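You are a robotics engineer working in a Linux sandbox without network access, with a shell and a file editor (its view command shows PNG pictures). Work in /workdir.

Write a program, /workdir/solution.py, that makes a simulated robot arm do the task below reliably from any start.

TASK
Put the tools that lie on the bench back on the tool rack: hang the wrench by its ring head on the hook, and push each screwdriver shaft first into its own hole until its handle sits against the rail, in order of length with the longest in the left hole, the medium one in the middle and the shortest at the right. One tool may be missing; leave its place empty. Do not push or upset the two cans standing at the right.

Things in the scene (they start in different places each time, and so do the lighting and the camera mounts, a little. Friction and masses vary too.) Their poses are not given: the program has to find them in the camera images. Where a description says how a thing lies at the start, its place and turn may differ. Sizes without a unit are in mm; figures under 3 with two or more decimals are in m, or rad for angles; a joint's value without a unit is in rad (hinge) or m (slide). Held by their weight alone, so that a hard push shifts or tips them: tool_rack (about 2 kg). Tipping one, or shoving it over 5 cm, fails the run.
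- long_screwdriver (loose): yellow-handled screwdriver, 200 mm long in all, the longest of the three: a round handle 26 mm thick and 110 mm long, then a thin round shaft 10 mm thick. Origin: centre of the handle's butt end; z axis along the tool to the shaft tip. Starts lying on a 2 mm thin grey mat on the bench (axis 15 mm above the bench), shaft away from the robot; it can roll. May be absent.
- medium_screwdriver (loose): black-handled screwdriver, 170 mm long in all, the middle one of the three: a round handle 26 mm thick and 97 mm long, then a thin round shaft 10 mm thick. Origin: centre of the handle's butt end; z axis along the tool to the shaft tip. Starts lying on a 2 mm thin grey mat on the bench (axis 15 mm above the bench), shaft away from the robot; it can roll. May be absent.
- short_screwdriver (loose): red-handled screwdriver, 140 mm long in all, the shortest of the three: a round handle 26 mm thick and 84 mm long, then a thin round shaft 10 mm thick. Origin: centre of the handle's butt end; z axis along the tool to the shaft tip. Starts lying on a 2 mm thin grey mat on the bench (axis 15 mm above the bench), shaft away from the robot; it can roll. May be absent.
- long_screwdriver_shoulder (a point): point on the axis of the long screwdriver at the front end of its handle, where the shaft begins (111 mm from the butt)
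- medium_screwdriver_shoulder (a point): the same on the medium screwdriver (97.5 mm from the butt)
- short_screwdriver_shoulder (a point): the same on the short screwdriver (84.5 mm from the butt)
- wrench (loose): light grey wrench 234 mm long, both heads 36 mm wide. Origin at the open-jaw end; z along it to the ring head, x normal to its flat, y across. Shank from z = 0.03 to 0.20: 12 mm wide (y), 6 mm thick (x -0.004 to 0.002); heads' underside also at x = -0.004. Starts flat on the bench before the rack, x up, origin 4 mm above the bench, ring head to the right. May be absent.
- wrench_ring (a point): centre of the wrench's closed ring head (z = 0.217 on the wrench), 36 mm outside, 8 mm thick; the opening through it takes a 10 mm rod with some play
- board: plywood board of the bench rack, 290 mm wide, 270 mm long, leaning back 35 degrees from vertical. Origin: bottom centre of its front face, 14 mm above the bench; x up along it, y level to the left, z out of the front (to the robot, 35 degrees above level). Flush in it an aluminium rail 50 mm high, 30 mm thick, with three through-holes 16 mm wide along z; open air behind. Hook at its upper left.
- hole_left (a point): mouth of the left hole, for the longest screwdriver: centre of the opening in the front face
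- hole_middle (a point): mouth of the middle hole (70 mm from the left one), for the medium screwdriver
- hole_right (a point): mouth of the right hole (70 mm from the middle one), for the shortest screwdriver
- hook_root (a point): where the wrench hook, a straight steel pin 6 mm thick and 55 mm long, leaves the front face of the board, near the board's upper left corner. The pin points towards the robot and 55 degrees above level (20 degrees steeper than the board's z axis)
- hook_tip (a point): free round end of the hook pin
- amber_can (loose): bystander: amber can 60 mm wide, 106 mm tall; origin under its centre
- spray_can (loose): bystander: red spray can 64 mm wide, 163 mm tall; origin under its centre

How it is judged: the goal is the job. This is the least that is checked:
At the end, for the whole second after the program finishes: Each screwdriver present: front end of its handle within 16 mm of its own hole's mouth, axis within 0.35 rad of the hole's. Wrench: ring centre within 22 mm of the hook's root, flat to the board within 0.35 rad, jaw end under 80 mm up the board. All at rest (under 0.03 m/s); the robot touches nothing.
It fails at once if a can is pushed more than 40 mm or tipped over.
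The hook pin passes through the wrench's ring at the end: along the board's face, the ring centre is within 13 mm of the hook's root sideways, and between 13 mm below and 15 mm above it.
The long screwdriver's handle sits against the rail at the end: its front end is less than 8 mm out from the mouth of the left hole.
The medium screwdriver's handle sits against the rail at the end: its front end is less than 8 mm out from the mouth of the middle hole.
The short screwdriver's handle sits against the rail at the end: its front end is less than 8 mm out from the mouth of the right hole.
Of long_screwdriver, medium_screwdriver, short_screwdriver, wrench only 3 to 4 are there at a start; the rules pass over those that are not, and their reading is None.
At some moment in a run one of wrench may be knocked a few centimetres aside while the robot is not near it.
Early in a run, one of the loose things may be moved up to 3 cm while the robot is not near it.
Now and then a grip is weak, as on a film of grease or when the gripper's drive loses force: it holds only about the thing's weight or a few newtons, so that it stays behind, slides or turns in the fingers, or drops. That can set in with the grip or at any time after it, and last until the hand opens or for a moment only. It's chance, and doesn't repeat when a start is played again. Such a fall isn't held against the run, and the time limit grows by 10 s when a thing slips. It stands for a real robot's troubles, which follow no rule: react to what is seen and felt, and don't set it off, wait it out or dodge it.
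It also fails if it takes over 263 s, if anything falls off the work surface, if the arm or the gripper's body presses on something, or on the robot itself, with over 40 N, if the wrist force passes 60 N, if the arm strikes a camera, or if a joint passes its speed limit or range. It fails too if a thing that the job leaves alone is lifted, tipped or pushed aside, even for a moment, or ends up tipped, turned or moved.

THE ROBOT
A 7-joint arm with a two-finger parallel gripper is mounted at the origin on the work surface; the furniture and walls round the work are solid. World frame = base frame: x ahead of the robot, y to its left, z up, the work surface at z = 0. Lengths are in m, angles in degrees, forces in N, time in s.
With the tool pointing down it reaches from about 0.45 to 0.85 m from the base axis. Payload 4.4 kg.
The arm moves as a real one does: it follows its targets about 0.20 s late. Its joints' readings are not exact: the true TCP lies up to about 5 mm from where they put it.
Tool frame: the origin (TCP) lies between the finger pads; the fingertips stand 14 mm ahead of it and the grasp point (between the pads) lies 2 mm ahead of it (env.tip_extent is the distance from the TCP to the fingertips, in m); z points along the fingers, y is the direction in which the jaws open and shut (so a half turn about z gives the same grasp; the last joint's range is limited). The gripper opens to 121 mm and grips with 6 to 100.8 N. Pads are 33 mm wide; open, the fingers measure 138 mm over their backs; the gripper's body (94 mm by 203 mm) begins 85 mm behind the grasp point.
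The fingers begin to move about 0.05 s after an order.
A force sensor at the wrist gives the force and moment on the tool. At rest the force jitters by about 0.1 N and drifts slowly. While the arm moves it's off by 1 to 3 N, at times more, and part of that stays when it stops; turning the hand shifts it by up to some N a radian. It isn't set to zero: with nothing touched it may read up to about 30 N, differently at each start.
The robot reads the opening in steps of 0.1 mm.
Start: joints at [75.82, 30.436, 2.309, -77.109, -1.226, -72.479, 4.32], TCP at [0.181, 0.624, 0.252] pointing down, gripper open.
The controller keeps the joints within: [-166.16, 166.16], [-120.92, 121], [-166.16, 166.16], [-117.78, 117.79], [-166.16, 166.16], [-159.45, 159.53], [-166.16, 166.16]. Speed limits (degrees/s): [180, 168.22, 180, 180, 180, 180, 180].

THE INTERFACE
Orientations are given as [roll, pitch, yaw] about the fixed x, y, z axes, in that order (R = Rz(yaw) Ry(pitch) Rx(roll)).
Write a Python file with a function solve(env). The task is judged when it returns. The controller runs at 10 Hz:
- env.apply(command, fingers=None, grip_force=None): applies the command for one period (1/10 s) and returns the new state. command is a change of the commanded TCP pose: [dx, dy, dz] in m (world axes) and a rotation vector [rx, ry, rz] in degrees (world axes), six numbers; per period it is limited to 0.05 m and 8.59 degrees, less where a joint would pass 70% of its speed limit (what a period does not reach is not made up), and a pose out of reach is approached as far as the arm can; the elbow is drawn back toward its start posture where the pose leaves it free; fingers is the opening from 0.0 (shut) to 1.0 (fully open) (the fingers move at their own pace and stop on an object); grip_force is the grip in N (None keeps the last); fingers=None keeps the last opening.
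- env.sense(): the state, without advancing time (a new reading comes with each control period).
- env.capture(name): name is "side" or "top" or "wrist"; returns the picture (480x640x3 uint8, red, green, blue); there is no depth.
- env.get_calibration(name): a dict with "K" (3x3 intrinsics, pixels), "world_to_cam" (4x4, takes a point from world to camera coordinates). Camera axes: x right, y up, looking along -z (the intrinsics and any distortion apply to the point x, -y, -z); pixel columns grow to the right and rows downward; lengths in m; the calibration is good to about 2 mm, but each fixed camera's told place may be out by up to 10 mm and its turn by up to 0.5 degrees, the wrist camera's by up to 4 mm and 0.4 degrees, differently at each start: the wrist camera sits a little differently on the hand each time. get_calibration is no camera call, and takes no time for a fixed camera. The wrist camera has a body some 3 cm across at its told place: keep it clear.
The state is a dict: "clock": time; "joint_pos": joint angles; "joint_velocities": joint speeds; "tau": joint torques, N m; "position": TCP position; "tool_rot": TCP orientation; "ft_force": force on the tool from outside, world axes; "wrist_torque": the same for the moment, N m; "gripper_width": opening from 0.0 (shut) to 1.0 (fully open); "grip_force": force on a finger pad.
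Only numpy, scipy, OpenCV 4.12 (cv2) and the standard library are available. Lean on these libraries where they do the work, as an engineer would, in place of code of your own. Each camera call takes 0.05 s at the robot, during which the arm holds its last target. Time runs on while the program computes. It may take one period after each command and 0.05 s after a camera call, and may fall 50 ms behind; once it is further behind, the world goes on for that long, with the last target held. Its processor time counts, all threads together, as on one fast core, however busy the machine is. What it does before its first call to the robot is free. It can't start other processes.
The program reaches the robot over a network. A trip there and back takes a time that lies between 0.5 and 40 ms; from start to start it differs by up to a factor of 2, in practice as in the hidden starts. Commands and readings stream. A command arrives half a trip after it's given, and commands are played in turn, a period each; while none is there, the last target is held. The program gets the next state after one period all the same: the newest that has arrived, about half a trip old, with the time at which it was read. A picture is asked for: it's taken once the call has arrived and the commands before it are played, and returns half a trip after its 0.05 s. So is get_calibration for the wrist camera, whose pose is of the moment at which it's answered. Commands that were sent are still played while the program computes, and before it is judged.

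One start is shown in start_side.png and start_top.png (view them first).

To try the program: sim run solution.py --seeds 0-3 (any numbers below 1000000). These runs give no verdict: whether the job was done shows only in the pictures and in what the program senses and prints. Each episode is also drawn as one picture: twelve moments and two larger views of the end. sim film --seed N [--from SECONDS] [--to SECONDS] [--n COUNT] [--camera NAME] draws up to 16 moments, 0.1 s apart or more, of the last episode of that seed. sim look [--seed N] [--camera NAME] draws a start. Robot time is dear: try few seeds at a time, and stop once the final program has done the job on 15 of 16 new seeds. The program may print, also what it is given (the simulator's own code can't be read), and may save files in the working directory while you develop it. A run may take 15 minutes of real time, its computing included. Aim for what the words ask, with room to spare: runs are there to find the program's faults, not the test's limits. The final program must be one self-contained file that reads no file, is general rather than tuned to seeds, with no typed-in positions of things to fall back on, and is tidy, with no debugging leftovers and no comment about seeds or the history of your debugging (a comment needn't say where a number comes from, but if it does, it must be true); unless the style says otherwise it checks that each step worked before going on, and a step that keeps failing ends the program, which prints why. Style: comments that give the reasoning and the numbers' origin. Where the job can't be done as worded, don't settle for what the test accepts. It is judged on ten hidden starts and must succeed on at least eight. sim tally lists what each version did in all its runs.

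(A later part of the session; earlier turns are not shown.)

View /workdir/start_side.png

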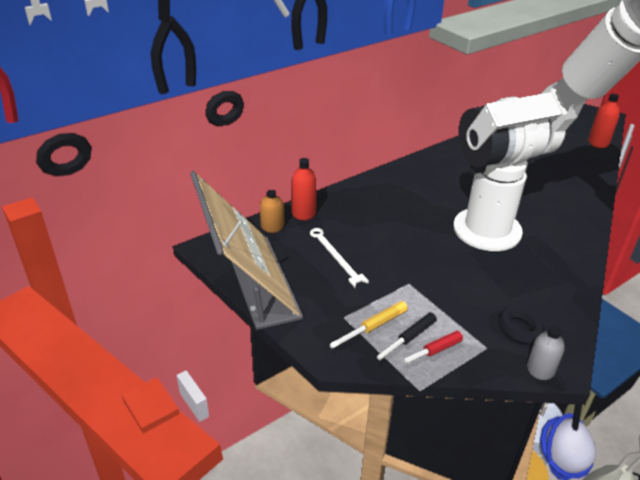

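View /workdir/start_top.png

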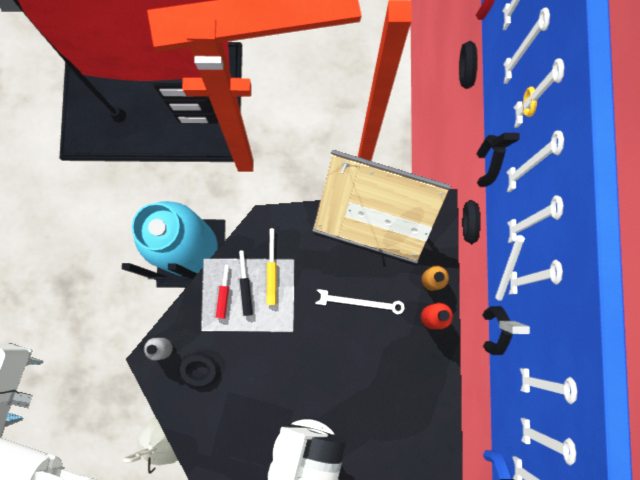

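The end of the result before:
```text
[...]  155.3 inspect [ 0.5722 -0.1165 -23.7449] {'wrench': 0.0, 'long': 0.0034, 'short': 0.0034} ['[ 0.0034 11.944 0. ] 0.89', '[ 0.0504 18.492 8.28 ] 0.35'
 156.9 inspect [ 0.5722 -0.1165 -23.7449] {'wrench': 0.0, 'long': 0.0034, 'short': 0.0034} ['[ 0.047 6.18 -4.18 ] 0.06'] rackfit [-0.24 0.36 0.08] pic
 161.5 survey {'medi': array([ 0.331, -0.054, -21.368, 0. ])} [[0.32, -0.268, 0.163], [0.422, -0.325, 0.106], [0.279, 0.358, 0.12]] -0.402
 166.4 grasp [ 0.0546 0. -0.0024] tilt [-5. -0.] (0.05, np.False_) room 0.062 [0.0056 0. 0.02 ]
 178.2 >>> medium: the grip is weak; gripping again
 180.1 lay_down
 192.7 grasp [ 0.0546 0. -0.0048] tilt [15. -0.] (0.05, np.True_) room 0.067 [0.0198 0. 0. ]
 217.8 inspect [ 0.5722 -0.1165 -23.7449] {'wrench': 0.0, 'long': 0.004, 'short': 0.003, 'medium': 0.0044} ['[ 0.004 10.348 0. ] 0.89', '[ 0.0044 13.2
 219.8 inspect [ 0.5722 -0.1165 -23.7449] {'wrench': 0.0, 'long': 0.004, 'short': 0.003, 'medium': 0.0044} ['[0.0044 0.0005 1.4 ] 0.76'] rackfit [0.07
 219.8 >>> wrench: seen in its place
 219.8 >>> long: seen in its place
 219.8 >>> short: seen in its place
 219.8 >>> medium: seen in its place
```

```bash
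cd /workdir; awk '$1>55&&$1<76||$1>96&&$1<121' dev/r4848.txt | cut -c1-130; python3 dev/show.py 9693 26 27 29 4848_15 4848_17 4848_26; awk 'length>100{print FILENAME":"FNR": "length}' solution.py | wc -l
```

View /workdir/dev/m.png

```text
  56.8    feel (0.012, 4.0) False left mm [-0.1  0.2 -0.2] peakF [-0.1 -0.5  0.4] end [-0.4 -0.3  0.1] fold 0.417
  58.9    feel (0.005, 2.2) True left mm [-0.   0.6 -7.2] peakF [1.  3.3 4.3] end [ 0.4 -0.3  0.5] fold 0.416
  59.9       fine [-1.53  0.   -0.15 -1.3 ]
  61.3    hold [0.6878 1.3264] 0.78 w 0.0251 80 pic 16 [  37.   39.  -36. -117.   54.  -25.  -43.]
  61.3       fine [ 0.    0.13 -0.13 -1.3 ]
  61.7 insert
  66.9    hold [ 0.96   -0.3664] 0.76 w 0.0251 80 pic 17 [  1.  33.  -9. -87.   9. -75.  13.]
  66.9       fine [ 0.35  0.11 -0.11 -1.3 ]
  70.3    feel (0.008, 2.2) True left mm [ 7.2 -3.3 -5. ] peakF [-4.   1.9  4.4] end [ 0.4  0.1 -0.4] fold 0.666
  71.9    hold [0.7296 1.3568] 0.83 w 0.0251 80 pic 18 [ -5.  31.   0. -90.   5. -74.  18.]
  71.9       fine [ 0.28  0.2  -0.16 -1.3 ]
  74.5    feel (0.008, 2.2) False left mm [ 0.2  0.1 -0.2] peakF [ 0.6  0.1 -0.4] end [ 0.3  0.2 -0.1] fold 0.675
  74.7    hold [ 1.284  -0.5104] 0.7 w 0.0251 80 pic 19 [ -7.  33.   2. -87.   4. -74.  18.]
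  96.8       fine [ 0.55 -0.    0.1   2.2 ]
  98.1    hold [0.185  0.6816] 0.69 w 0.0251 80 pic 25 [  61.   40.  -39. -117.   42.  -33.   -8.]
  98.1       fine [-0.19  3.25  0.2   2.2 ]
  99.2    hold [ 0.1296 -0.2272] 0.64 w 0.0251 80 pic 26 [  63.   40.  -41. -117.   44.  -34.  -10.]
  99.2       fine [ 0.44 -1.25 -0.11  2.2 ]
  99.6 insert
 105.7    hold [-0.5564 -0.8208] 0.82 w 0.0251 80 pic 27 [ -7.  43.  -7. -80.  -5. -86.   8.]
 105.7       fine [-0.25  4.38  0.29  2.2 ]
 108.1    hold [-0.54   -0.4112] 0.83 w 0.0251 80 pic 28 [ -9.  41.  -4. -81.  -7. -87.  10.]
 108.1       fine [-0.24  4.38  0.32  2.2 ]
 109.5    hold [ 0.1831 -3.0864] 0.79 w 0.0251 80 pic 29 [ -9.  39.  -3. -85.  -8. -81.  11.]
 109.5       fine [0.02 0.03 0.21 2.2 ]
 112.0    feel (0.008, 2.2) True left mm [ 5.1 -1.8 -3.6] peakF [-2.   0.4  1.8] end [ 0.2 -0.2  0.2] fold 0.701
 113.3    hold [ 0.06   -4.2656] 0.77 w 0.0251 80 pic 30 [ -9.  38.  -2. -85.  -9. -81.  11.]
 113.3       fine [0.07 0.06 0.28 2.2 ]
 116.0    feel (0.008, 2.2) True left mm [ 4.5 -1.7 -3.6] peakF [-2.1  1.   1.6] end [ 0.1 -0.   0.1] fold 0.705
 117.3    hold [ 0.     -3.6464] 0.77 w 0.0251 80 pic 31 [ -9.  38.  -2. -84.  -9. -82.  11.]
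 117.3       fine [0.06 0.07 0.29 2.2 ]
 119.9    feel (0.008, 2.2) False left mm [ 0.1  0.  -0.3] peakF [-0.5  0.1 -0.3] end [ 0.1 -0.1 -0.2] fold 0.702
 120.1    hold [-0.36 -3.92] 0.69 w 0.0251 80 pic 32 [-10.  41.  -1. -82.  -9. -81.  11.]
31
```

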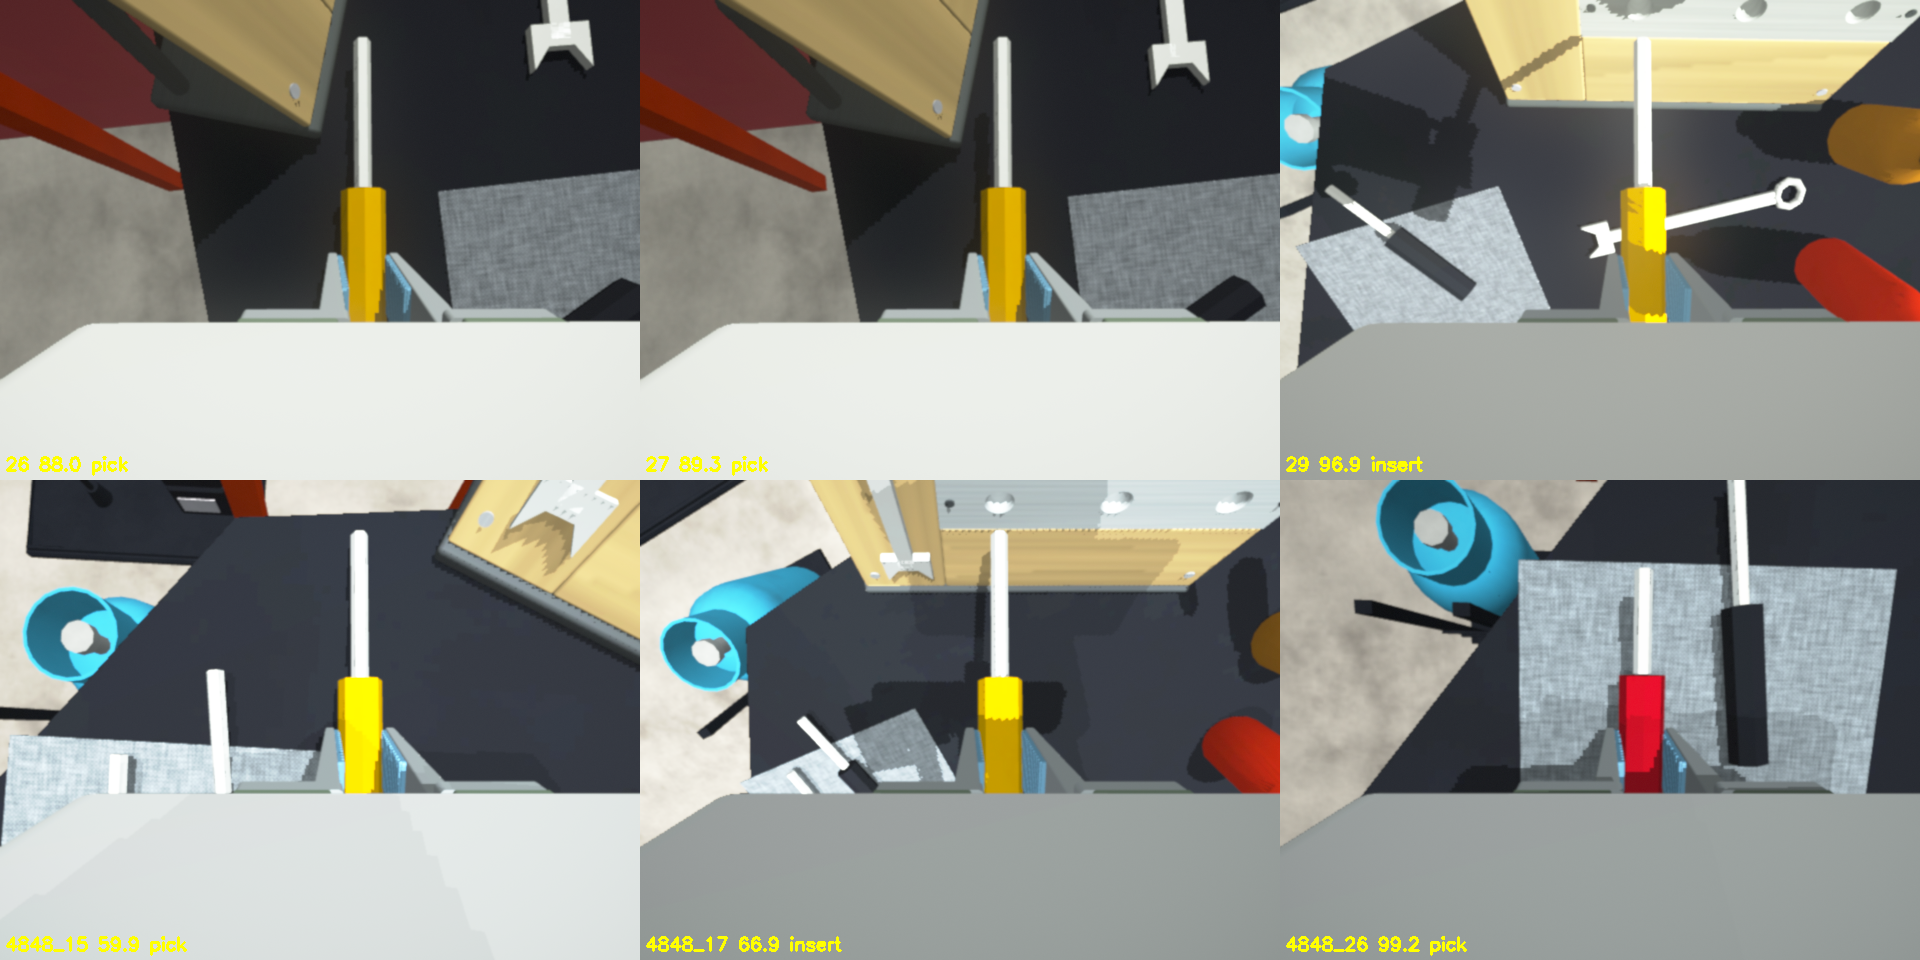

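```bash
cd /workdir; grep -h -A1 "0.005, 2.2" dev/r[0-9]*.txt | grep fine | awk '{printf "%s ",$NF}'; PYTHONPATH=dev python3 - <<'E'
from ed import *
with Ed() as e:
    e.r("    return x[:4]\n","    return x[:4], np.sum(weights / (1 + errors(x)[:len(weights)] ** 2))\n")
    e.r("Sideways and stretch stand for what the model gets wrong.\n","Sideways and stretch stand for what the model gets wrong. Also\n    returns how much the edges support the fit.\n")
    e.r("""            seen = fit_held_screwdriver(view, self.held, self.arm.pose, self.grasp, seen,
                                        (0.003, 1e-3, 0.001, 0.001))
""","""            seen, _ = fit_held_screwdriver(view, self.held, self.arm.pose, self.grasp, seen,
                                           (0.003, 1e-3, 0.001, 0.001))
            # A level shaft looks 0.2 to 1.2 mm too long (measured). Otherwise the mat's edge is
            # either tilting it or passing for its tip, and the usual value is the better one.
            if not 0 < seen[3] < 0.0013:
                seen[3] = 0.0006
""")
    e.between("            start = change if np.any","        return change\n",'''            fits = [fit_held_screwdriver(view, self.held, self.arm.pose, self.grasp,
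                                         np.r_[start, self.bias], (0.003, 3.0, 0.0002, 1e-6))
                    for start in ((0, 0), change)]
            # The fit that starts from "no change" stands unless the other is clearly better.
            change = fits[1 if fits[1][1] > fits[0][1] + 0.7 else 0][0][:2]
''')
    e.r("        tries = dict.fromkeys(TOOLS, 0)\n","        tries, failures = dict.fromkeys(TOOLS, 0), dict.fromkeys(TOOLS, 0)\n")
    e.r("key=lambda t: tries[t] // 3)","key=lambda t: failures[t] // 3)")
    e.r("                    self.recover()\n","                    failures[tool] += 1\n                    self.recover()\n")
    e.r("ATTEMPTS = 6  # per tool","ATTEMPTS = 8  # per tool; laying it down for a better grip and pushing it home count as one each")
s=open('dev/hooks.py').read().replace("(r*(1e3,1,1e3,1e3)).round(2))","(r[0]*(1e3,1,1e3,1e3)).round(2),round(r[1],1))");open('dev/hooks.py','w').write(s)
E
sed -i 's/r=f(\*a);print(i,a\[1\].name\[:4\],r\*(1e3,1,1e3,1e3));return r/return f(*a)/; s/try:j.check_hold()/try:print(tag,i,t.name[:4],j.measure_hold()*(1e3,1))/' dev/t5.py; python3 dev/t5.py 9693 4848 1266 | paste - - -; cat -n solution.py | sed -n '640,1400p'
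```

```bash
cd /workdir; wc solution.py; awk 'length>100{print FNR": "$0}' solution.py; python3 -m pyflakes solution.py; which black ruff
```

```text
0.82] 0.01] 0.59] -0.22] ] ] -0.05] 0.94] 0.24] 0.33] 0.05] -0.09] ] 0.86] 9693 11 long [-0.88  0.22]	9693 12 long [0.56 9.24]	9693 13 long [0.62 9.29]
9693 14 long [0.64 9.56]	9693 15 long [0.6  9.49]	9693 16 long [0.62 9.58]
9693 17 long [0.67 9.58]	9693 18 long [0.62 9.59]	9693 19 long [0.61 9.47]
9693 20 long [0.62 9.65]	9693 21 long [0.62 9.48]	9693 22 long [0.58 9.49]
9693 27 long [-0.05 -0.06]	9693 28 long [ 0.03 -0.09]	9693 29 long [ 0.05 -0.31]
9693 30 long [ 0.24 -0.1 ]	9693 31 long [ 0.05 -0.15]	9693 32 long [0.13 7.15]
4848 16 long [-0.12  1.5 ]	4848 17 long [0.22 1.52]	4848 18 long [0.16 1.59]
4848 19 long [ 0.6  -2.45]	4848 25 shor [0.1  0.32]	4848 26 shor [ 0.99 -4.65]
4848 27 shor [0.48 0.2 ]	4848 28 shor [0.48 0.2 ]	4848 29 shor [0.5  0.23]
4848 30 shor [0.55 0.27]	4848 31 shor [0.53 0.27]	4848 32 shor [0.06 5.32]
4848 38 medi [-0.56  0.16]	4848 47 medi [-0.03  0.03]	4848 48 medi [0.18 0.38]
4848 49 medi [ 0.48 -3.24]	1266 24 long [ 0.07 -0.02]	1266 33 long [-0.07 -0.01]
1266 34 long [-0.08 -0.02]	1266 35 long [-0.06  0.03]	1266 36 long [0.2  0.64]
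1266 37 long [ 0.68 -2.9 ]	1266 42 shor [-0.11 -0.24]	1266 43 shor [0.14 0.26]
1266 44 shor [ 0.45 -2.71]	1266 50 medi [-0.29  1.46]	1266 51 medi [-0.35  1.87]
1266 52 medi [-0.29  1.49]		
   640	
   641	# ================================================================================================
   642	# The arm
   643	# ================================================================================================
   644	class Arm:
   645	    """Moves and pictures in true coordinates, that is with the calibration applied."""
   646	
   647	    def __init__(self, env):
   648	        self.env, self.state = env, env.sense()
   649	        self.joint_offsets = np.zeros(7)
   650	        self.target = self.pose
   651	        self.contact = None  # where feel() last met something
   652	        self.mount = inverse(np.asarray(env.get_calibration("wrist")["world_to_cam"]) @ self.pose)
   653	
   654	    @property
   655	    def pose(self):
   656	        return forward_kinematics(self.state["joint_pos"] + self.joint_offsets)
   657	
   658	    @property
   659	    def opening(self):
   660	        return self.state["gripper_width"] * FULL_OPENING
   661	
   662	    def step(self, pose, **gripper):
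   663	        self.state = self.env.apply(difference(self.target, pose), **gripper)
   664	        self.target = pose
   665	
   666	    def wait(self, periods):
   667	        for _ in range(periods):
   668	            self.step(self.target)
   669	
   670	    def rest(self):
   671	        """Wait until the arm stands still, and forget what the controller left undone."""
   672	        self.wait(3)
   673	        for _ in range(15):
   674	            before = self.pose
   675	            self.wait(1)
   676	            if (np.linalg.norm(difference(before, self.pose)[:3]) < 0.00015
   677	                    and np.abs(self.state["joint_velocities"]).max() < 1.0):
   678	                break
   679	        self.target = self.pose
   680	
   681	    def move(self, goal, speed=0.3):
   682	        """A straight move with soft ends, at a mean speed that the joints can keep up."""
   683	        change = np.abs(coordinates(goal) - coordinates(self.target))
   684	        duration = max(np.linalg.norm(change[:3]) / speed, np.linalg.norm(change[3:]) / 70, 0.3)
   685	        fractions = np.linspace(0, 1, 21)
   686	        folds = np.array([fold(pose) for pose in line(self.target, goal, fractions)])
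   687	        # Folding further than FOLD_SLOW takes up to 1 degree of joint travel per mm (measured).
   688	        swinging = np.maximum(-np.diff(np.minimum(folds, FOLD_SLOW)), 0) / 0.05
   689	        times = np.r_[0, np.cumsum(np.maximum(duration / 20, swinging))]
   690	        phase = np.linspace(0, 1, int(np.ceil(times[-1] / PERIOD)) + 1)[1:]
   691	        eased = np.interp(times[-1] * phase ** 2 * (3 - 2 * phase), times, fractions)
   692	        for pose in line(self.target, goal, eased):
   693	            self.step(pose)
   694	
   695	    def arrive(self, goal, tolerance=0.0005):
   696	        """Come to rest at the goal, making up for what the last move fell short."""
   697	        for _ in range(4):
   698	            self.rest()
   699	            error = difference(self.pose, goal)
   700	            miss = max(np.linalg.norm(error[:3]), 0.1 * np.radians(np.linalg.norm(error[3:])))
   701	            if miss < tolerance:
   702	                return
   703	            self.move(goal, 0.05)
   704	        if miss > tolerance + 0.002:
   705	            raise StepFailed("the arm does not reach its goal")
   706	
   707	    def feel(self, goal, speed, limit):
   708	        """Move slowly to the goal; stop and return True if something resists by limit newtons."""
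   709	        baseline = np.array(self.state["ft_force"])  # the sensor's zero is arbitrary
   710	        opening = self.opening
   711	        distance = np.linalg.norm(goal[:3, 3] - self.target[:3, 3])
   712	        count = int(np.ceil(distance / speed / PERIOD))
   713	        path = line(self.target, goal, np.linspace(0, 1, count + 1)[1:])
   714	        for pose in path + [goal] * 3:  # the arm is 0.2 s behind
   715	            before = self.pose
   716	            self.step(pose)
   717	            dropped = self.opening < min(0.004, opening - 0.004)  # it may now be in the way
   718	            if dropped or np.linalg.norm(self.state["ft_force"] - baseline) > limit:
   719	                self.contact = self.pose
   720	                self.step(before)  # take back the lead that the target has over the arm
   721	                self.rest()
   722	                return True
   723	        return False
   724	
   725	    def fingers(self, opening, force=None):
   726	        self.step(self.target, fingers=opening / FULL_OPENING, grip_force=force)
   727	
   728	    def await_fingers(self):
   729	        self.wait(2)
   730	        for _ in range(15):
   731	            before = self.opening
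   732	            self.wait(1)
   733	            if abs(self.opening - before) < 0.00015:
   734	                break
   735	
   736	    def look(self, name="wrist"):
   737	        image, told = self.env.capture(name), self.env.get_calibration(name)
   738	        if name != "wrist":
   739	            return View(image, told["K"], inverse(told["world_to_cam"]))
   740	        before = self.state["joint_pos"]
   741	        self.wait(1)
   742	        joints = (before + self.state["joint_pos"]) / 2  # the picture lies between the readings
   743	        hand = forward_kinematics(joints + self.joint_offsets)
   744	        view = View(image, told["K"], hand @ self.mount, joints)
   745	        # The hand hides part of the picture; its shape here is matched to what the camera shows.
   746	        view.hide(transform(hand, grid((-0.047, 0.022), (-0.1, 0.1), (-0.16, -0.083))), 6)
   747	        for side in (-1, 1):
   748	            corners = [(x, side * (self.opening / 2 + back), z)
   749	                       for x in (-PAD_HALF_WIDTH, PAD_HALF_WIDTH)
   750	                       for back, z in ((0, FINGERTIP), (0.009, FINGERTIP), (0, -0.083), (0.02, -0.083))]
   751	            view.hide(transform(hand, corners), 5)
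   752	        return view
   753	
   754	
   755	# ================================================================================================
   756	# What is where, and how much room it leaves
   757	# ================================================================================================
   758	CUBE = grid((-1, 1), (-1, 1), (-1, 1))
   759	BODY_TOP = grid((-0.03, 0.03), (-0.1015, 0.1015), [-0.17])  # corners of the gripper; measured
   760	
   761	
   762	class Scene:
   763	    def __init__(self, mount):
   764	        self.rack = None  # (x, y, yaw)
   765	        self.cans = []  # (x, y, height)
   766	        self.top_error = np.zeros(2)  # of the top camera's told place
   767	        self.bench = None  # the lines that bound it
   768	        self.wall_y = None
   769	        self.free_spots = None  # (x, y, distance to anything that is not bare bench)
   770	        self.present = set()  # the tools seen so far
   771	        self.handled = set()  # those that have been lifted, and so may have fallen anywhere
   772	        self.false_leads = []  # (tool, place) where a closer look did not find that tool
   773	        self.lying = {}  # tool -> pose
   774	        self.racked = {}  # tool -> how far it is out from its seat
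   775	        self.mount = mount  # of the wrist camera
   776	        self.balls = None
   777	
   778	    @property
   779	    def board(self):
   780	        return board_pose(*self.rack)
   781	
   782	    def survey(self, view):
   783	        """Update everything from a top picture in which the arm is out of the way."""
   784	        if self.rack is None:
   785	            self.rack = find_rack(view)
   786	        else:  # the wrist camera knows the rack better; the difference is this camera's error
   787	            self.top_error = (self.rack - fit_rack(view, self.rack, (14, 6, 3)))[:2]
   788	            view.camera[:2, 3] += self.top_error
   789	        dark = (view.layer("dark") > 0.5) & (view.layer("red") < 0.2)
   790	        bare = largest_patch(cv2.morphologyEx(dark.astype(np.uint8), cv2.MORPH_OPEN, disc(9)))
   791	        corners = view.on_level(cv2.convexHull(cv2.findNonZero(bare))[:, 0], 0)[:, :2]
   792	        self.bench, self.wall_y = ConvexHull(corners).equations, corners[:, 1].min()
   793	
   794	        spots = grid(np.arange(0.3, 0.7, 0.02), np.arange(-0.3, 0.3, 0.02), [0])
   795	        pixels, scale = view.project(spots)
   796	        spots[:, 2] = sample(cv2.distanceTransform(bare, cv2.DIST_L2, 3), pixels) / scale[:, 0]
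   797	        self.free_spots = spots
   798	
   799	        self.lying = {}
   800	        self.find_tools(view, [tool for tool in TOOLS if tool not in self.racked])
   801	        view.hide(transform(self.board, grid((0, BOARD_LENGTH),
   802	                                             (-BOARD_HALF_WIDTH, BOARD_HALF_WIDTH), [0])), 2)
   803	        self.cans = find_cans(view, self.on_bench)
   804	        self.gather_obstacles()
   805	
   806	    def on_bench(self, points):
   807	        """Which points are over the bench, ahead of the robot's base."""
   808	        inside = np.all(points[:, :2] @ self.bench[:, :2].T + self.bench[:, 2] < 0, axis=1)
   809	        return inside & (np.linalg.norm(points[:, :2], axis=1) > 0.22) & (points[:, 0] > 0.15)
   810	
   811	    def doubted(self, tool, points):
   812	        places = np.reshape([place for t, place in self.false_leads if t is tool], (-1, 3))
   813	        return np.any(cdist(points, places) < 0.02, axis=1)
   814	
   815	    def find_tools(self, view, tools):
   816	        for tool in self.racked:
   817	            view.hide(spine(tool, self.racked_pose(tool))[:, :3], 7)
   818	        for tool in sorted(tools, key=SEARCH_ORDER.index):
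   819	            fallen = tool in self.handled
   820	            pose = find_lying(view, tool, self.board,
   821	                              lambda p: self.on_bench(p) & ~(fallen & self.doubted(tool, p)), fallen)
   822	            if pose is None:
   823	                continue
   824	            # Against chance likenesses: a screwdriver not seen before must be on the light mat.
   825	            beside = transform(pose, grid(np.linspace(0, tool.handle, 10), (-0.02, 0.02), [0]))
   826	            if tool is WRENCH or tool in self.present or view.shows("bright", beside).mean() > 0.2:
   827	                self.lying[tool] = pose
   828	                self.present.add(tool)
   829	                view.hide(spine(tool, pose)[:, :3], 6)
   830	
   831	    def follow_cans(self, view):
   832	        """A can may get moved by 3 cm; follow those that the arm does not hide in a top picture."""
   833	        view.camera[:2, 3] += self.top_error
   834	        for i, (x, y, height) in enumerate(self.cans):
   835	            near = find_cans(view, lambda points: np.linalg.norm(points - (x, y, 0), axis=1) < 0.05)
   836	            self.cans[i] = next((can for can in near if can[2] == height), self.cans[i])
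   837	
   838	    def gather_obstacles(self, without=None):
   839	        """Describe all that the hand must not touch as balls (x, y, z, radius)."""
   840	        def balls(points, radius):
   841	            return np.c_[points, np.full(len(points), radius)]
   842	
   843	        across = np.linspace(-BOARD_HALF_WIDTH, BOARD_HALF_WIDTH, 25)
   844	        slab = grid(np.linspace(0, BOARD_LENGTH, 23), across, [-0.005])
   845	        pin = HOOK_ROOT + np.outer(np.linspace(0, HOOK_LENGTH, 8), HOOK_AXIS)
   846	        found = [balls(transform(self.board, slab), 0.008), balls(transform(self.board, pin), 0.004)]
   847	        for x, y, height in self.cans:  # body and cap, each 6 mm too large for the camera's error
   848	            found += [balls(grid([x], [y], np.linspace(0.02, height - 0.045, 8)), 0.038),
   849	                      balls([(x, y, height - 0.014)], 0.020)]
   850	        found += [spine(tool, pose) for tool, pose in self.lying.items() if tool is not without]
   851	        found += [spine(tool, self.racked_pose(tool)) for tool in self.racked if tool is not without]
   852	        self.balls = np.vstack(found)
   853	
   854	    def room(self, hand, opening, load=None):
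   855	        """Least distance from the hand, and from the balls it carries, to any obstacle."""
   856	        # Boxes (centre, half size): body and camera as given, then wrist and fingers as measured.
   857	        boxes = [((0, 0, -0.135), (0.047, 0.1015, 0.052)), (self.mount[:3, 3], (0.015,) * 3),
   858	                 ((0, 0, -0.3), (0.05, 0.05, 0.11))]
   859	        for side in (-1, 1):
   860	            boxes += [((0, side * (opening / 2 + 0.005), -0.008), (PAD_HALF_WIDTH, 0.005, 0.022)),
   861	                      ((0, side * (opening / 2 + 0.010), -0.057), (PAD_HALF_WIDTH, 0.010, 0.027))]
   862	        centres, halves = np.array(boxes).transpose(1, 0, 2)
   863	        local = transform(inverse(hand), self.balls[:, :3])
   864	        outside = np.maximum(np.abs(local - centres[:, None]) - halves[:, None], 0)
   865	        room = (np.sqrt(np.einsum("ijk,ijk->ij", outside, outside)) - self.balls[:, 3]).min()
   866	        corners = transform(hand, centres[:3, None] + halves[:3, None] * CUBE)
   867	        room = min(room, corners[..., 1].min() - self.wall_y - WALL_CLUTTER, corners[..., 2].min())
   868	        _, y, z = transform(hand, BODY_TOP).T
   869	        room = min(room, max(y.min() - self.wall_y - TYRE_DEPTH, TYRE_BOTTOM - z.max()))
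   870	        if load is not None:
   871	            gaps = cdist(transform(hand, load[:, :3]), self.balls[:, :3])
   872	            room = min(room, (gaps - load[:, 3:] - self.balls[:, 3]).min())
   873	        return room
< truncated lines 251-524 >
...e[2, 3] < gripping[2, 3] + 0.002):
  1148	                    raise
  1149	                print(f"{tool.name}: {failure}; gripping again")
  1150	        del scene.lying[tool]
  1151	        arm.move(shift(z=0.025) @ arm.target, 0.08)  # above its neighbours
  1152	        return direct
  1153	
  1154	    def grip_and_lift(self, tool, pose, grasp, surface, exactly):
  1155	        """Close the fingers and lift by 22 mm, from where a weak grip can do no harm."""
  1156	        arm = self.arm
  1157	
  1158	        def check_force():
  1159	            if arm.state["grip_force"] < FIRM_GRIP / 2 or not self.still_holding():
  1160	                raise StepFailed("the grip is weak" if self.still_holding() else "it stayed behind")
  1161	
  1162	        arm.fingers(0.0, FIRM_GRIP)
  1163	        arm.await_fingers()
  1164	        self.held, self.grasp = tool, unrolled(shift(z=surface - arm.pose[2, 3]) @ grasp)
  1165	        check_force()
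  1166	        if exactly:
  1167	            self.note_hold()
  1168	        arm.move(shift(*(-0.022 * pose[:3, 2])) @ arm.target, 0.04)
  1169	        arm.rest()
  1170	        if exactly:
  1171	            self.check_hold()
  1172	        check_force()
  1173	
  1174	    # ---- Watching the grip --------------------------------------------------------------------------
  1175	    def match_held(self, views, changes, with_tip=True):
  1176	        """Scores of changes (slide, droop, sideways) of the held tool."""
  1177	        pose = self.arm.pose @ inverse(self.grasp)
  1178	        slide, droop, sideways = changes.T
  1179	        axes = np.c_[np.cos(np.radians(droop)), 0 * droop, np.sin(np.radians(droop))]
  1180	        pivot = self.grasp[0, 3]
  1181	        origins = np.c_[pivot + 0 * slide, sideways, 0 * slide] + (slide - pivot)[:, None] * axes
  1182	        parts = outline(self.held, pivot + 0.022)[:None if with_tip else -1]
  1183	        return np.mean([match(view, parts, transform(pose, origins), axes @ pose[:3, :3].T)
  1184	                        for view in views], axis=0)
  1185	
  1186	    def search_hold(self, views, droops, with_tip=True):
  1187	        """The best (slide, droop) of the held tool among all slides and these droops; its score."""
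  1188	        def score(changes):
  1189	            return self.match_held(views, changes, with_tip)
  1190	
  1191	        slides = self.grasp[0, 3] - np.arange(0, self.held.handle or self.held.length, 0.003)
  1192	        changes = grid(slides, droops, self.bias[:1])
  1193	        # Starting from "no change" too keeps the coarse grid from missing the likeliest answer.
  1194	        best, quality = max((climb(score, start, (0.0015, 1.0, 0), 5)
  1195	                             for start in (changes[score(changes).argmax()], (0, 0, self.bias[0]))),
  1196	                            key=lambda fit: fit[1])
  1197	        return best[:2], quality
  1198	
  1199	    def note_hold(self):
  1200	        """Look at a freshly gripped tool. It still lies level, which lays bare the model's bias."""
  1201	        view = self.arm.look()
  1202	        seen, _ = climb(lambda changes: self.match_held([view], changes), (0, 0, 0), (0.002, 0, 0.0007), 6)
  1203	        seen = np.r_[seen, 0]
  1204	        if self.held is not WRENCH:
  1205	            seen, _ = fit_held_screwdriver(view, self.held, self.arm.pose, self.grasp, seen,
  1206	                                           (0.003, 1e-3, 0.001, 0.001))
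  1207	            # A level shaft looks 0.2 to 1.2 mm too long (measured). Otherwise the mat's edge is
  1208	            # either tilting it or passing for its tip, and the usual value is the better one.
  1209	            if not 0 < seen[3] < 0.0013:
  1210	                seen[3] = 0.0006
  1211	        self.grasp, self.bias = slipped(self.grasp, seen[0], 0), seen[2:]
  1212	
  1213	    def still_holding(self):
  1214	        return self.arm.opening > 0.004  # thinner than any part of any tool
  1215	
  1216	    def measure_hold(self):
  1217	        """(slide, droop) of the tool in the hand, compared with the grasp as last known."""
  1218	        if abs(self.arm.opening - self.held.width) > 0.004:
  1219	            raise StepFailed("it slipped out of the grip")
  1220	        view = self.arm.look()
  1221	        change, quality = self.search_hold([view], np.arange(-40, 61, 2.0))
  1222	        # Only the pads' last 5 mm hold the wrench, which leaves it little room to turn.
  1223	        if quality < 0.22 or abs(change[1]) > (12 if self.held is WRENCH else 30):
  1224	            raise StepFailed("it turned far in the fingers")
  1225	        if self.held is not WRENCH:
  1226	            fits = [fit_held_screwdriver(view, self.held, self.arm.pose, self.grasp,
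  1227	                                         np.r_[start, self.bias], (0.003, 3.0, 0.0002, 1e-6))
  1228	                    for start in ((0, 0), change)]
  1229	            # The fit that starts from "no change" stands unless the other is clearly better.
  1230	            change = fits[1 if fits[1][1] > fits[0][1] + 0.7 else 0][0][:2]
  1231	        return change
  1232	
  1233	    def check_hold(self):
  1234	        """If the tool has shifted in the hand, update the grasp and return True."""
  1235	        scatter = (0.0012, 3.0 if self.held is WRENCH else 1.1)  # of a tool that has not; measured
  1236	
  1237	        def size(change):
  1238	            return np.abs(change / scatter).max()
  1239	
  1240	        change = self.measure_hold()
  1241	        if size(change) > 1:  # an edge just behind the tip can feign this: try another background
  1242	            self.arm.move(self.arm.target @ shift(-0.007, 0, -0.003))
  1243	            self.arm.rest()
  1244	            change = min(change, self.measure_hold(), key=size)
  1245	        if size(change) > 1:
  1246	            self.grasp = slipped(self.grasp, *change)
  1247	        return size(change) > 1
  1248	
  1249	    def present_to_rack(self, tool_pose):
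  1250	        """Bring the held tool to tool_pose(angle), following small slips. Returns the plan."""
  1251	        for _ in range(4):
  1252	            room, angle, out = self.scene.plan_placing(self.held, self.grasp)
  1253	            if room < LEAST_ROOM - 0.004:  # the grasp is never exactly the planned one
  1254	                raise StepFailed("held like this it leaves the hand no room at the rack")
  1255	            self.travel(tool_pose(angle) @ self.grasp)
  1256	            if not self.check_hold():
  1257	                return angle, out
  1258	        raise StepFailed("it keeps shifting in the fingers")
  1259	
  1260	    def let_go(self, spare=0.02):
  1261	        self.arm.fingers(self.held.width + spare)
  1262	        self.arm.await_fingers()
  1263	        self.held = None
  1264	
  1265	    def lay_down(self):
  1266	        """Lay the held tool on a free part of the bench, where it can be gripped well."""
  1267	        arm, scene, tool = self.arm, self.scene, self.held
  1268	        in_hand = inverse(self.grasp)
  1269	        gripped = self.grasp[0, 3]
  1270	        # The longer end is the one that hangs. Leaning the hand takes up to 30 degrees off its
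  1271	        # droop; for the rest it is stood on the bench and drawn flat, turning in a light grip.
  1272	        sign = 1 if gripped < tool.length / 2 else -1
  1273	        if abs(in_hand[2, 0]) > 0.4:
  1274	            sign = np.sign(in_hand[2, 0])
  1275	        lever = tool.length - gripped if sign > 0 else gripped
  1276	        end = sign * in_hand[:3, 0]
  1277	        ahead = 1 if end[0] > 0 else -1
  1278	        droop = np.degrees(np.arcsin(end[2]))
  1279	        lean = np.clip(droop, -30, 30)
  1280	        tilt, droop = ahead * lean, droop - lean
  1281	        low = FINGERTIP * np.cos(np.radians(tilt)) + PAD_HALF_WIDTH * abs(np.sin(np.radians(tilt)))
  1282	
  1283	        def merit(hand):
  1284	            ends = hand[:2, 3] + np.outer(ahead * np.linspace(lever - tool.length, lever, 5), hand[:2, 0])
  1285	            free = scene.free_spots[cdist(ends, scene.free_spots[:, :2]).argmin(axis=1), 2].min()
  1286	            return min(free, 0.08) - 0.03 * np.linalg.norm(hand[:2, 3] - arm.target[:2, 3])
  1287	
  1288	        # Across the line to the base, a leaning hand costs no reach.
  1289	        hands = [facing_down((x, y, low), bearing((x, y)) + yaw + (0 if sign == ahead else 180), tilt)
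  1290	                 for x, y, free in scene.free_spots if free > 0.04 and np.hypot(x, y) > 0.45
  1291	                 for yaw in (-110, -90, -70)]
  1292	        hands = sorted(filter(reachable, hands), key=merit, reverse=True)
  1293	        drag = lever * (1 - np.cos(np.radians(droop))) + (0.02 if droop > 45 else 0)
  1294	        for hand in hands:
  1295	            forward = ahead * turn("z", bearing(hand[:3, 0]))[:3, 0]
  1296	            standing = shift(*(drag * forward[:2]), lever * np.sin(np.radians(max(droop, 0)))) @ hand
  1297	            middle = hand[:3, 3] + (lever - tool.length / 2) * forward
  1298	            lying = (facing_down((*middle[:2], tool.height), bearing(sign * forward))
  1299	                     @ shift(-tool.length / 2))
  1300	            next_grip = lying @ shift((tool.handle or tool.length) / 2, 0, tool.height - FINGERTIP)
  1301	            if all(scene.room(pose, 0.06) > 0.015 for pose in (next_grip, hand, standing)):
  1302	                break
  1303	        else:
  1304	            raise StepFailed("there is no free place to lay it down")
  1305	        self.travel(shift(z=0.02) @ standing, 0.003)
  1306	        if droop > 8:
  1307	            arm.feel(standing, WARY_SPEED, 2.5)
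  1308	            arm.fingers(0.0, LIGHT_GRIP)
  1309	            for part in np.linspace(1, 0, 7)[1:]:
  1310	                angle = np.radians(droop * part)
  1311	                behind = lever * (1 - np.cos(angle))
  1312	                pose = shift(*(behind * forward[:2]), max(lever * np.sin(angle), 0.015)) @ hand
  1313	                arm.feel(pose, 0.04, 10.0)  # the tool gives way in the fingers, so this can be brisk
  1314	                if not self.still_holding():
  1315	                    break
  1316	        if self.still_holding():
  1317	            arm.feel(hand, WARY_SPEED, 4.0)
  1318	        self.let_go()
  1319	        scene.lying[tool] = lying
  1320	        arm.move(arm.target @ shift(z=-0.05), 0.1)
  1321	
  1322	    # ---- At the rack --------------------------------------------------------------------------------
  1323	    def hang(self):
  1324	        arm, scene = self.arm, self.scene
  1325	        flare, last = self.present_to_rack(lambda angle: scene.on_hook(HOOK_LENGTH + 0.013, angle))
  1326	        before = arm.target
  1327	
  1328	        def hand(out):
  1329	            return scene.on_hook(out, flare) @ self.grasp
  1330	
  1331	        blocked = arm.feel(hand(HOOK_LENGTH - 0.012), 0.015, 4.0) or arm.feel(hand(last), 0.03, 5.0)
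  1332	        if blocked and np.linalg.norm(difference(arm.pose, hand(last))[:3]) > 0.012:
  1333	            arm.move(before, 0.05)
  1334	            raise StepFailed("the ring does not go over the pin")
  1335	        arm.feel(shift(*(-0.004 * scene.board[:3, 0])) @ arm.target, 0.015, 3.0)  # down onto the pin
  1336	        self.let_go(0.024)
  1337	        arm.move(arm.target @ shift(z=-0.06), 0.08)
  1338	
  1339	    def insert(self):
  1340	        """Put the held screwdriver in its hole. Returns how far short of the rail it was let go."""
  1341	        arm, scene, tool = self.arm, self.scene, self.held
  1342	        shaft = tool.length - tool.handle
  1343	        roll, last = self.present_to_rack(lambda angle: scene.seat(tool, shaft + 0.018, angle))
  1344	
  1345	        def hand(out):
  1346	            return shift(*(scene.board[:3, :2] @ aside)) @ scene.seat(tool, out, roll) @ self.grasp
  1347	
  1348	        # Should the tip meet the rail, try again a little more than the 3 mm of room away: first
  1349	        # up and down the board, the direction in which the tip's place is least certain.
  1350	        try:
  1351	            for aside in 0.004 * np.array([(0, 0), (1, 0), (-1, 0), (0, 1), (0, -1), (2, 0), (-2, 0)]):
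  1352	                arm.move(hand(shaft + 0.005), 0.03)
  1353	                arm.wait(3)
  1354	                blocked = arm.feel(hand(shaft - 0.007), 0.008, 2.2)
  1355	                if not blocked and not self.pushed_back():
  1356	                    break
  1357	                arm.move(hand(shaft + 0.018), 0.04)
  1358	                arm.rest()
  1359	                self.check_hold()
  1360	            else:
  1361	                raise StepFailed("the tip does not find the hole")
  1362	            # The rack slides under as little as 5 N (measured), so the last part is done gently.
  1363	            if not arm.feel(hand(max(last, 0.006)), 0.035, 4.0) and not last:
  1364	                arm.feel(hand(0.0), 0.007, 2.5)
  1365	            if np.linalg.norm(difference(arm.pose, hand(0))[:3]) > shaft - HOLE_DEPTH:
  1366	                raise StepFailed("the shaft jams in the hole")
  1367	        except StepFailed:
  1368	            arm.move(hand(shaft + 0.02), 0.04)
  1369	            raise
  1370	        self.let_go()
  1371	        arm.move(hand(last + self.grasp[0, 3] + 0.035), 0.09)  # back until the pads are past the butt
  1372	        return last
  1373	
  1374	    def pushed_back(self):
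  1375	        """In a weak grip a blocked screwdriver slides back or turns with no force to be felt."""
  1376	        (slide, droop), _ = self.search_hold([self.arm.look()], np.arange(-20, 21, 2.0), False)
  1377	        return slide < -0.004 or abs(droop) > 10 or not self.still_holding()
  1378	
  1379	    def push_home(self, tool):
  1380	        """Seat a screwdriver that is part of the way in by pushing its butt with shut fingers."""
  1381	        arm, scene = self.arm, self.scene
  1382	        # The front corner of the fingertips meets the butt 3 mm below its centre.
  1383	        grasp = shift(z=0.003) @ turn("y", 15) @ shift(-PAD_HALF_WIDTH, 0, -FINGERTIP)
  1384	        scene.gather_obstacles(without=tool)
  1385	        roll = scene.plan_placing(tool, grasp)[1]
  1386	        scene.gather_obstacles()
  1387	        before = scene.seat(tool, scene.racked[tool] + 0.010, roll, FULL_SAG) @ grasp
  1388	        arm.fingers(0.0, FIRM_GRIP)
  1389	        self.travel(before, 0.001)
  1390	        for out, speed in ((0.010, 0.02), (0.001, 0.008)):
  1391	            if arm.feel(scene.seat(tool, out, roll, FULL_SAG) @ grasp, speed, 3.0):
  1392	                break
  1393	        arm.move(before, 0.06)
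  1394	
  1395	    def inspect_rack(self, tool):
  1396	        """See whether this tool is on the rack. A screwdriver's fellows are checked with it."""
  1397	        scene = self.scene
  1398	        if tool is WRENCH:
  1399	            self.inspect_from(HOOK_VIEW, [tool])
  1400	            return
```

```text
 1497  9571 77614 solution.py
276: # ---- The rack -------------------------------------------------------------------------------------
326:     within_reach = cv2.convexHull(view.project(grid((0.4, 0.9), (-0.5, 0.3), (0, 0.25)))[0].astype(np.int32))
337: # ---- The tools ------------------------------------------------------------------------------------
443:             (tool.handle / 2, fill), (tool.handle + 0.025, "bright"), (tool.handle + 0.04, "bright")]
476:     places = grid(np.arange(-0.11, 0.06, 0.006), np.arange(-0.18, 0.18, 0.004), np.arange(0, 360, 4))
509:     """How far a tool on the rack is out from its seat (0 for the wrench); None if it is not there."""
521:         return match(view, racked_outline(tool), transform(board, origins), axes @ board[:3, :3].T, 2)
589:         return np.r_[weights * np.sum((pixels(x) - found) * normals, axis=1), 0.3 * (x - start) / spread]
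750:                        for back, z in ((0, FINGERTIP), (0.009, FINGERTIP), (0, -0.083), (0.02, -0.083))]
821:                               lambda p: self.on_bench(p) & ~(fallen & self.doubted(tool, p)), fallen)
846:         found = [balls(transform(self.board, slab), 0.008), balls(transform(self.board, pin), 0.004)]
851:         found += [spine(tool, self.racked_pose(tool)) for tool in self.racked if tool is not without]
912:         return max(plans, key=lambda p: p[0] - 1e-4 * abs(p[1]) - 0.03 * np.sqrt(p[2]), default=(-1.0, 0.0, 0.0))
980:     # ---- Getting about ----------------------------------------------------------------------------
1033:         lost = [t for t in TOOLS if t in expected and t not in scene.lying and t not in scene.racked]
1043:     # ---- Calibration --------------------------------------------------------------------------------
1051:                           RAIL_VIEW, (-0.03, -0.03, 0.15, 0, -24, -15), (-0.03, 0.05, 0.17, -60, 0, 0)]:
1068:             return np.concatenate([edge_errors(v, board, e) for v, e in zip(views, edges)] + [x / spread])
1084:     # ---- Picking up ---------------------------------------------------------------------------------
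1088:         middles = {t: transform(pose, (t.length / 2, 0, 0)) * (1, 1, 0) for t, pose in scene.lying.items()}
1174:     # ---- Watching the grip --------------------------------------------------------------------------
1202:         seen, _ = climb(lambda changes: self.match_held([view], changes), (0, 0, 0), (0.002, 0, 0.0007), 6)
1284:             ends = hand[:2, 3] + np.outer(ahead * np.linspace(lever - tool.length, lever, 5), hand[:2, 0])
1289:         hands = [facing_down((x, y, low), bearing((x, y)) + yaw + (0 if sign == ahead else 180), tilt)
1296:             standing = shift(*(drag * forward[:2]), lever * np.sin(np.radians(max(droop, 0)))) @ hand
1313:                 arm.feel(pose, 0.04, 10.0)  # the tool gives way in the fingers, so this can be brisk
1322:     # ---- At the rack --------------------------------------------------------------------------------
1335:         arm.feel(shift(*(-0.004 * scene.board[:3, 0])) @ arm.target, 0.015, 3.0)  # down onto the pin
1351:             for aside in 0.004 * np.array([(0, 0), (1, 0), (-1, 0), (0, 1), (0, -1), (2, 0), (-2, 0)]):
1371:         arm.move(hand(last + self.grasp[0, 3] + 0.035), 0.09)  # back until the pads are past the butt
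1420:     # ---- Putting it together ------------------------------------------------------------------------
which: no black in (/usr/local/sbin:/usr/local/bin:/usr/sbin:/usr/bin:/sbin:/bin)
which: no ruff in (/usr/local/sbin:/usr/local/bin:/usr/sbin:/usr/bin:/sbin:/bin)
```

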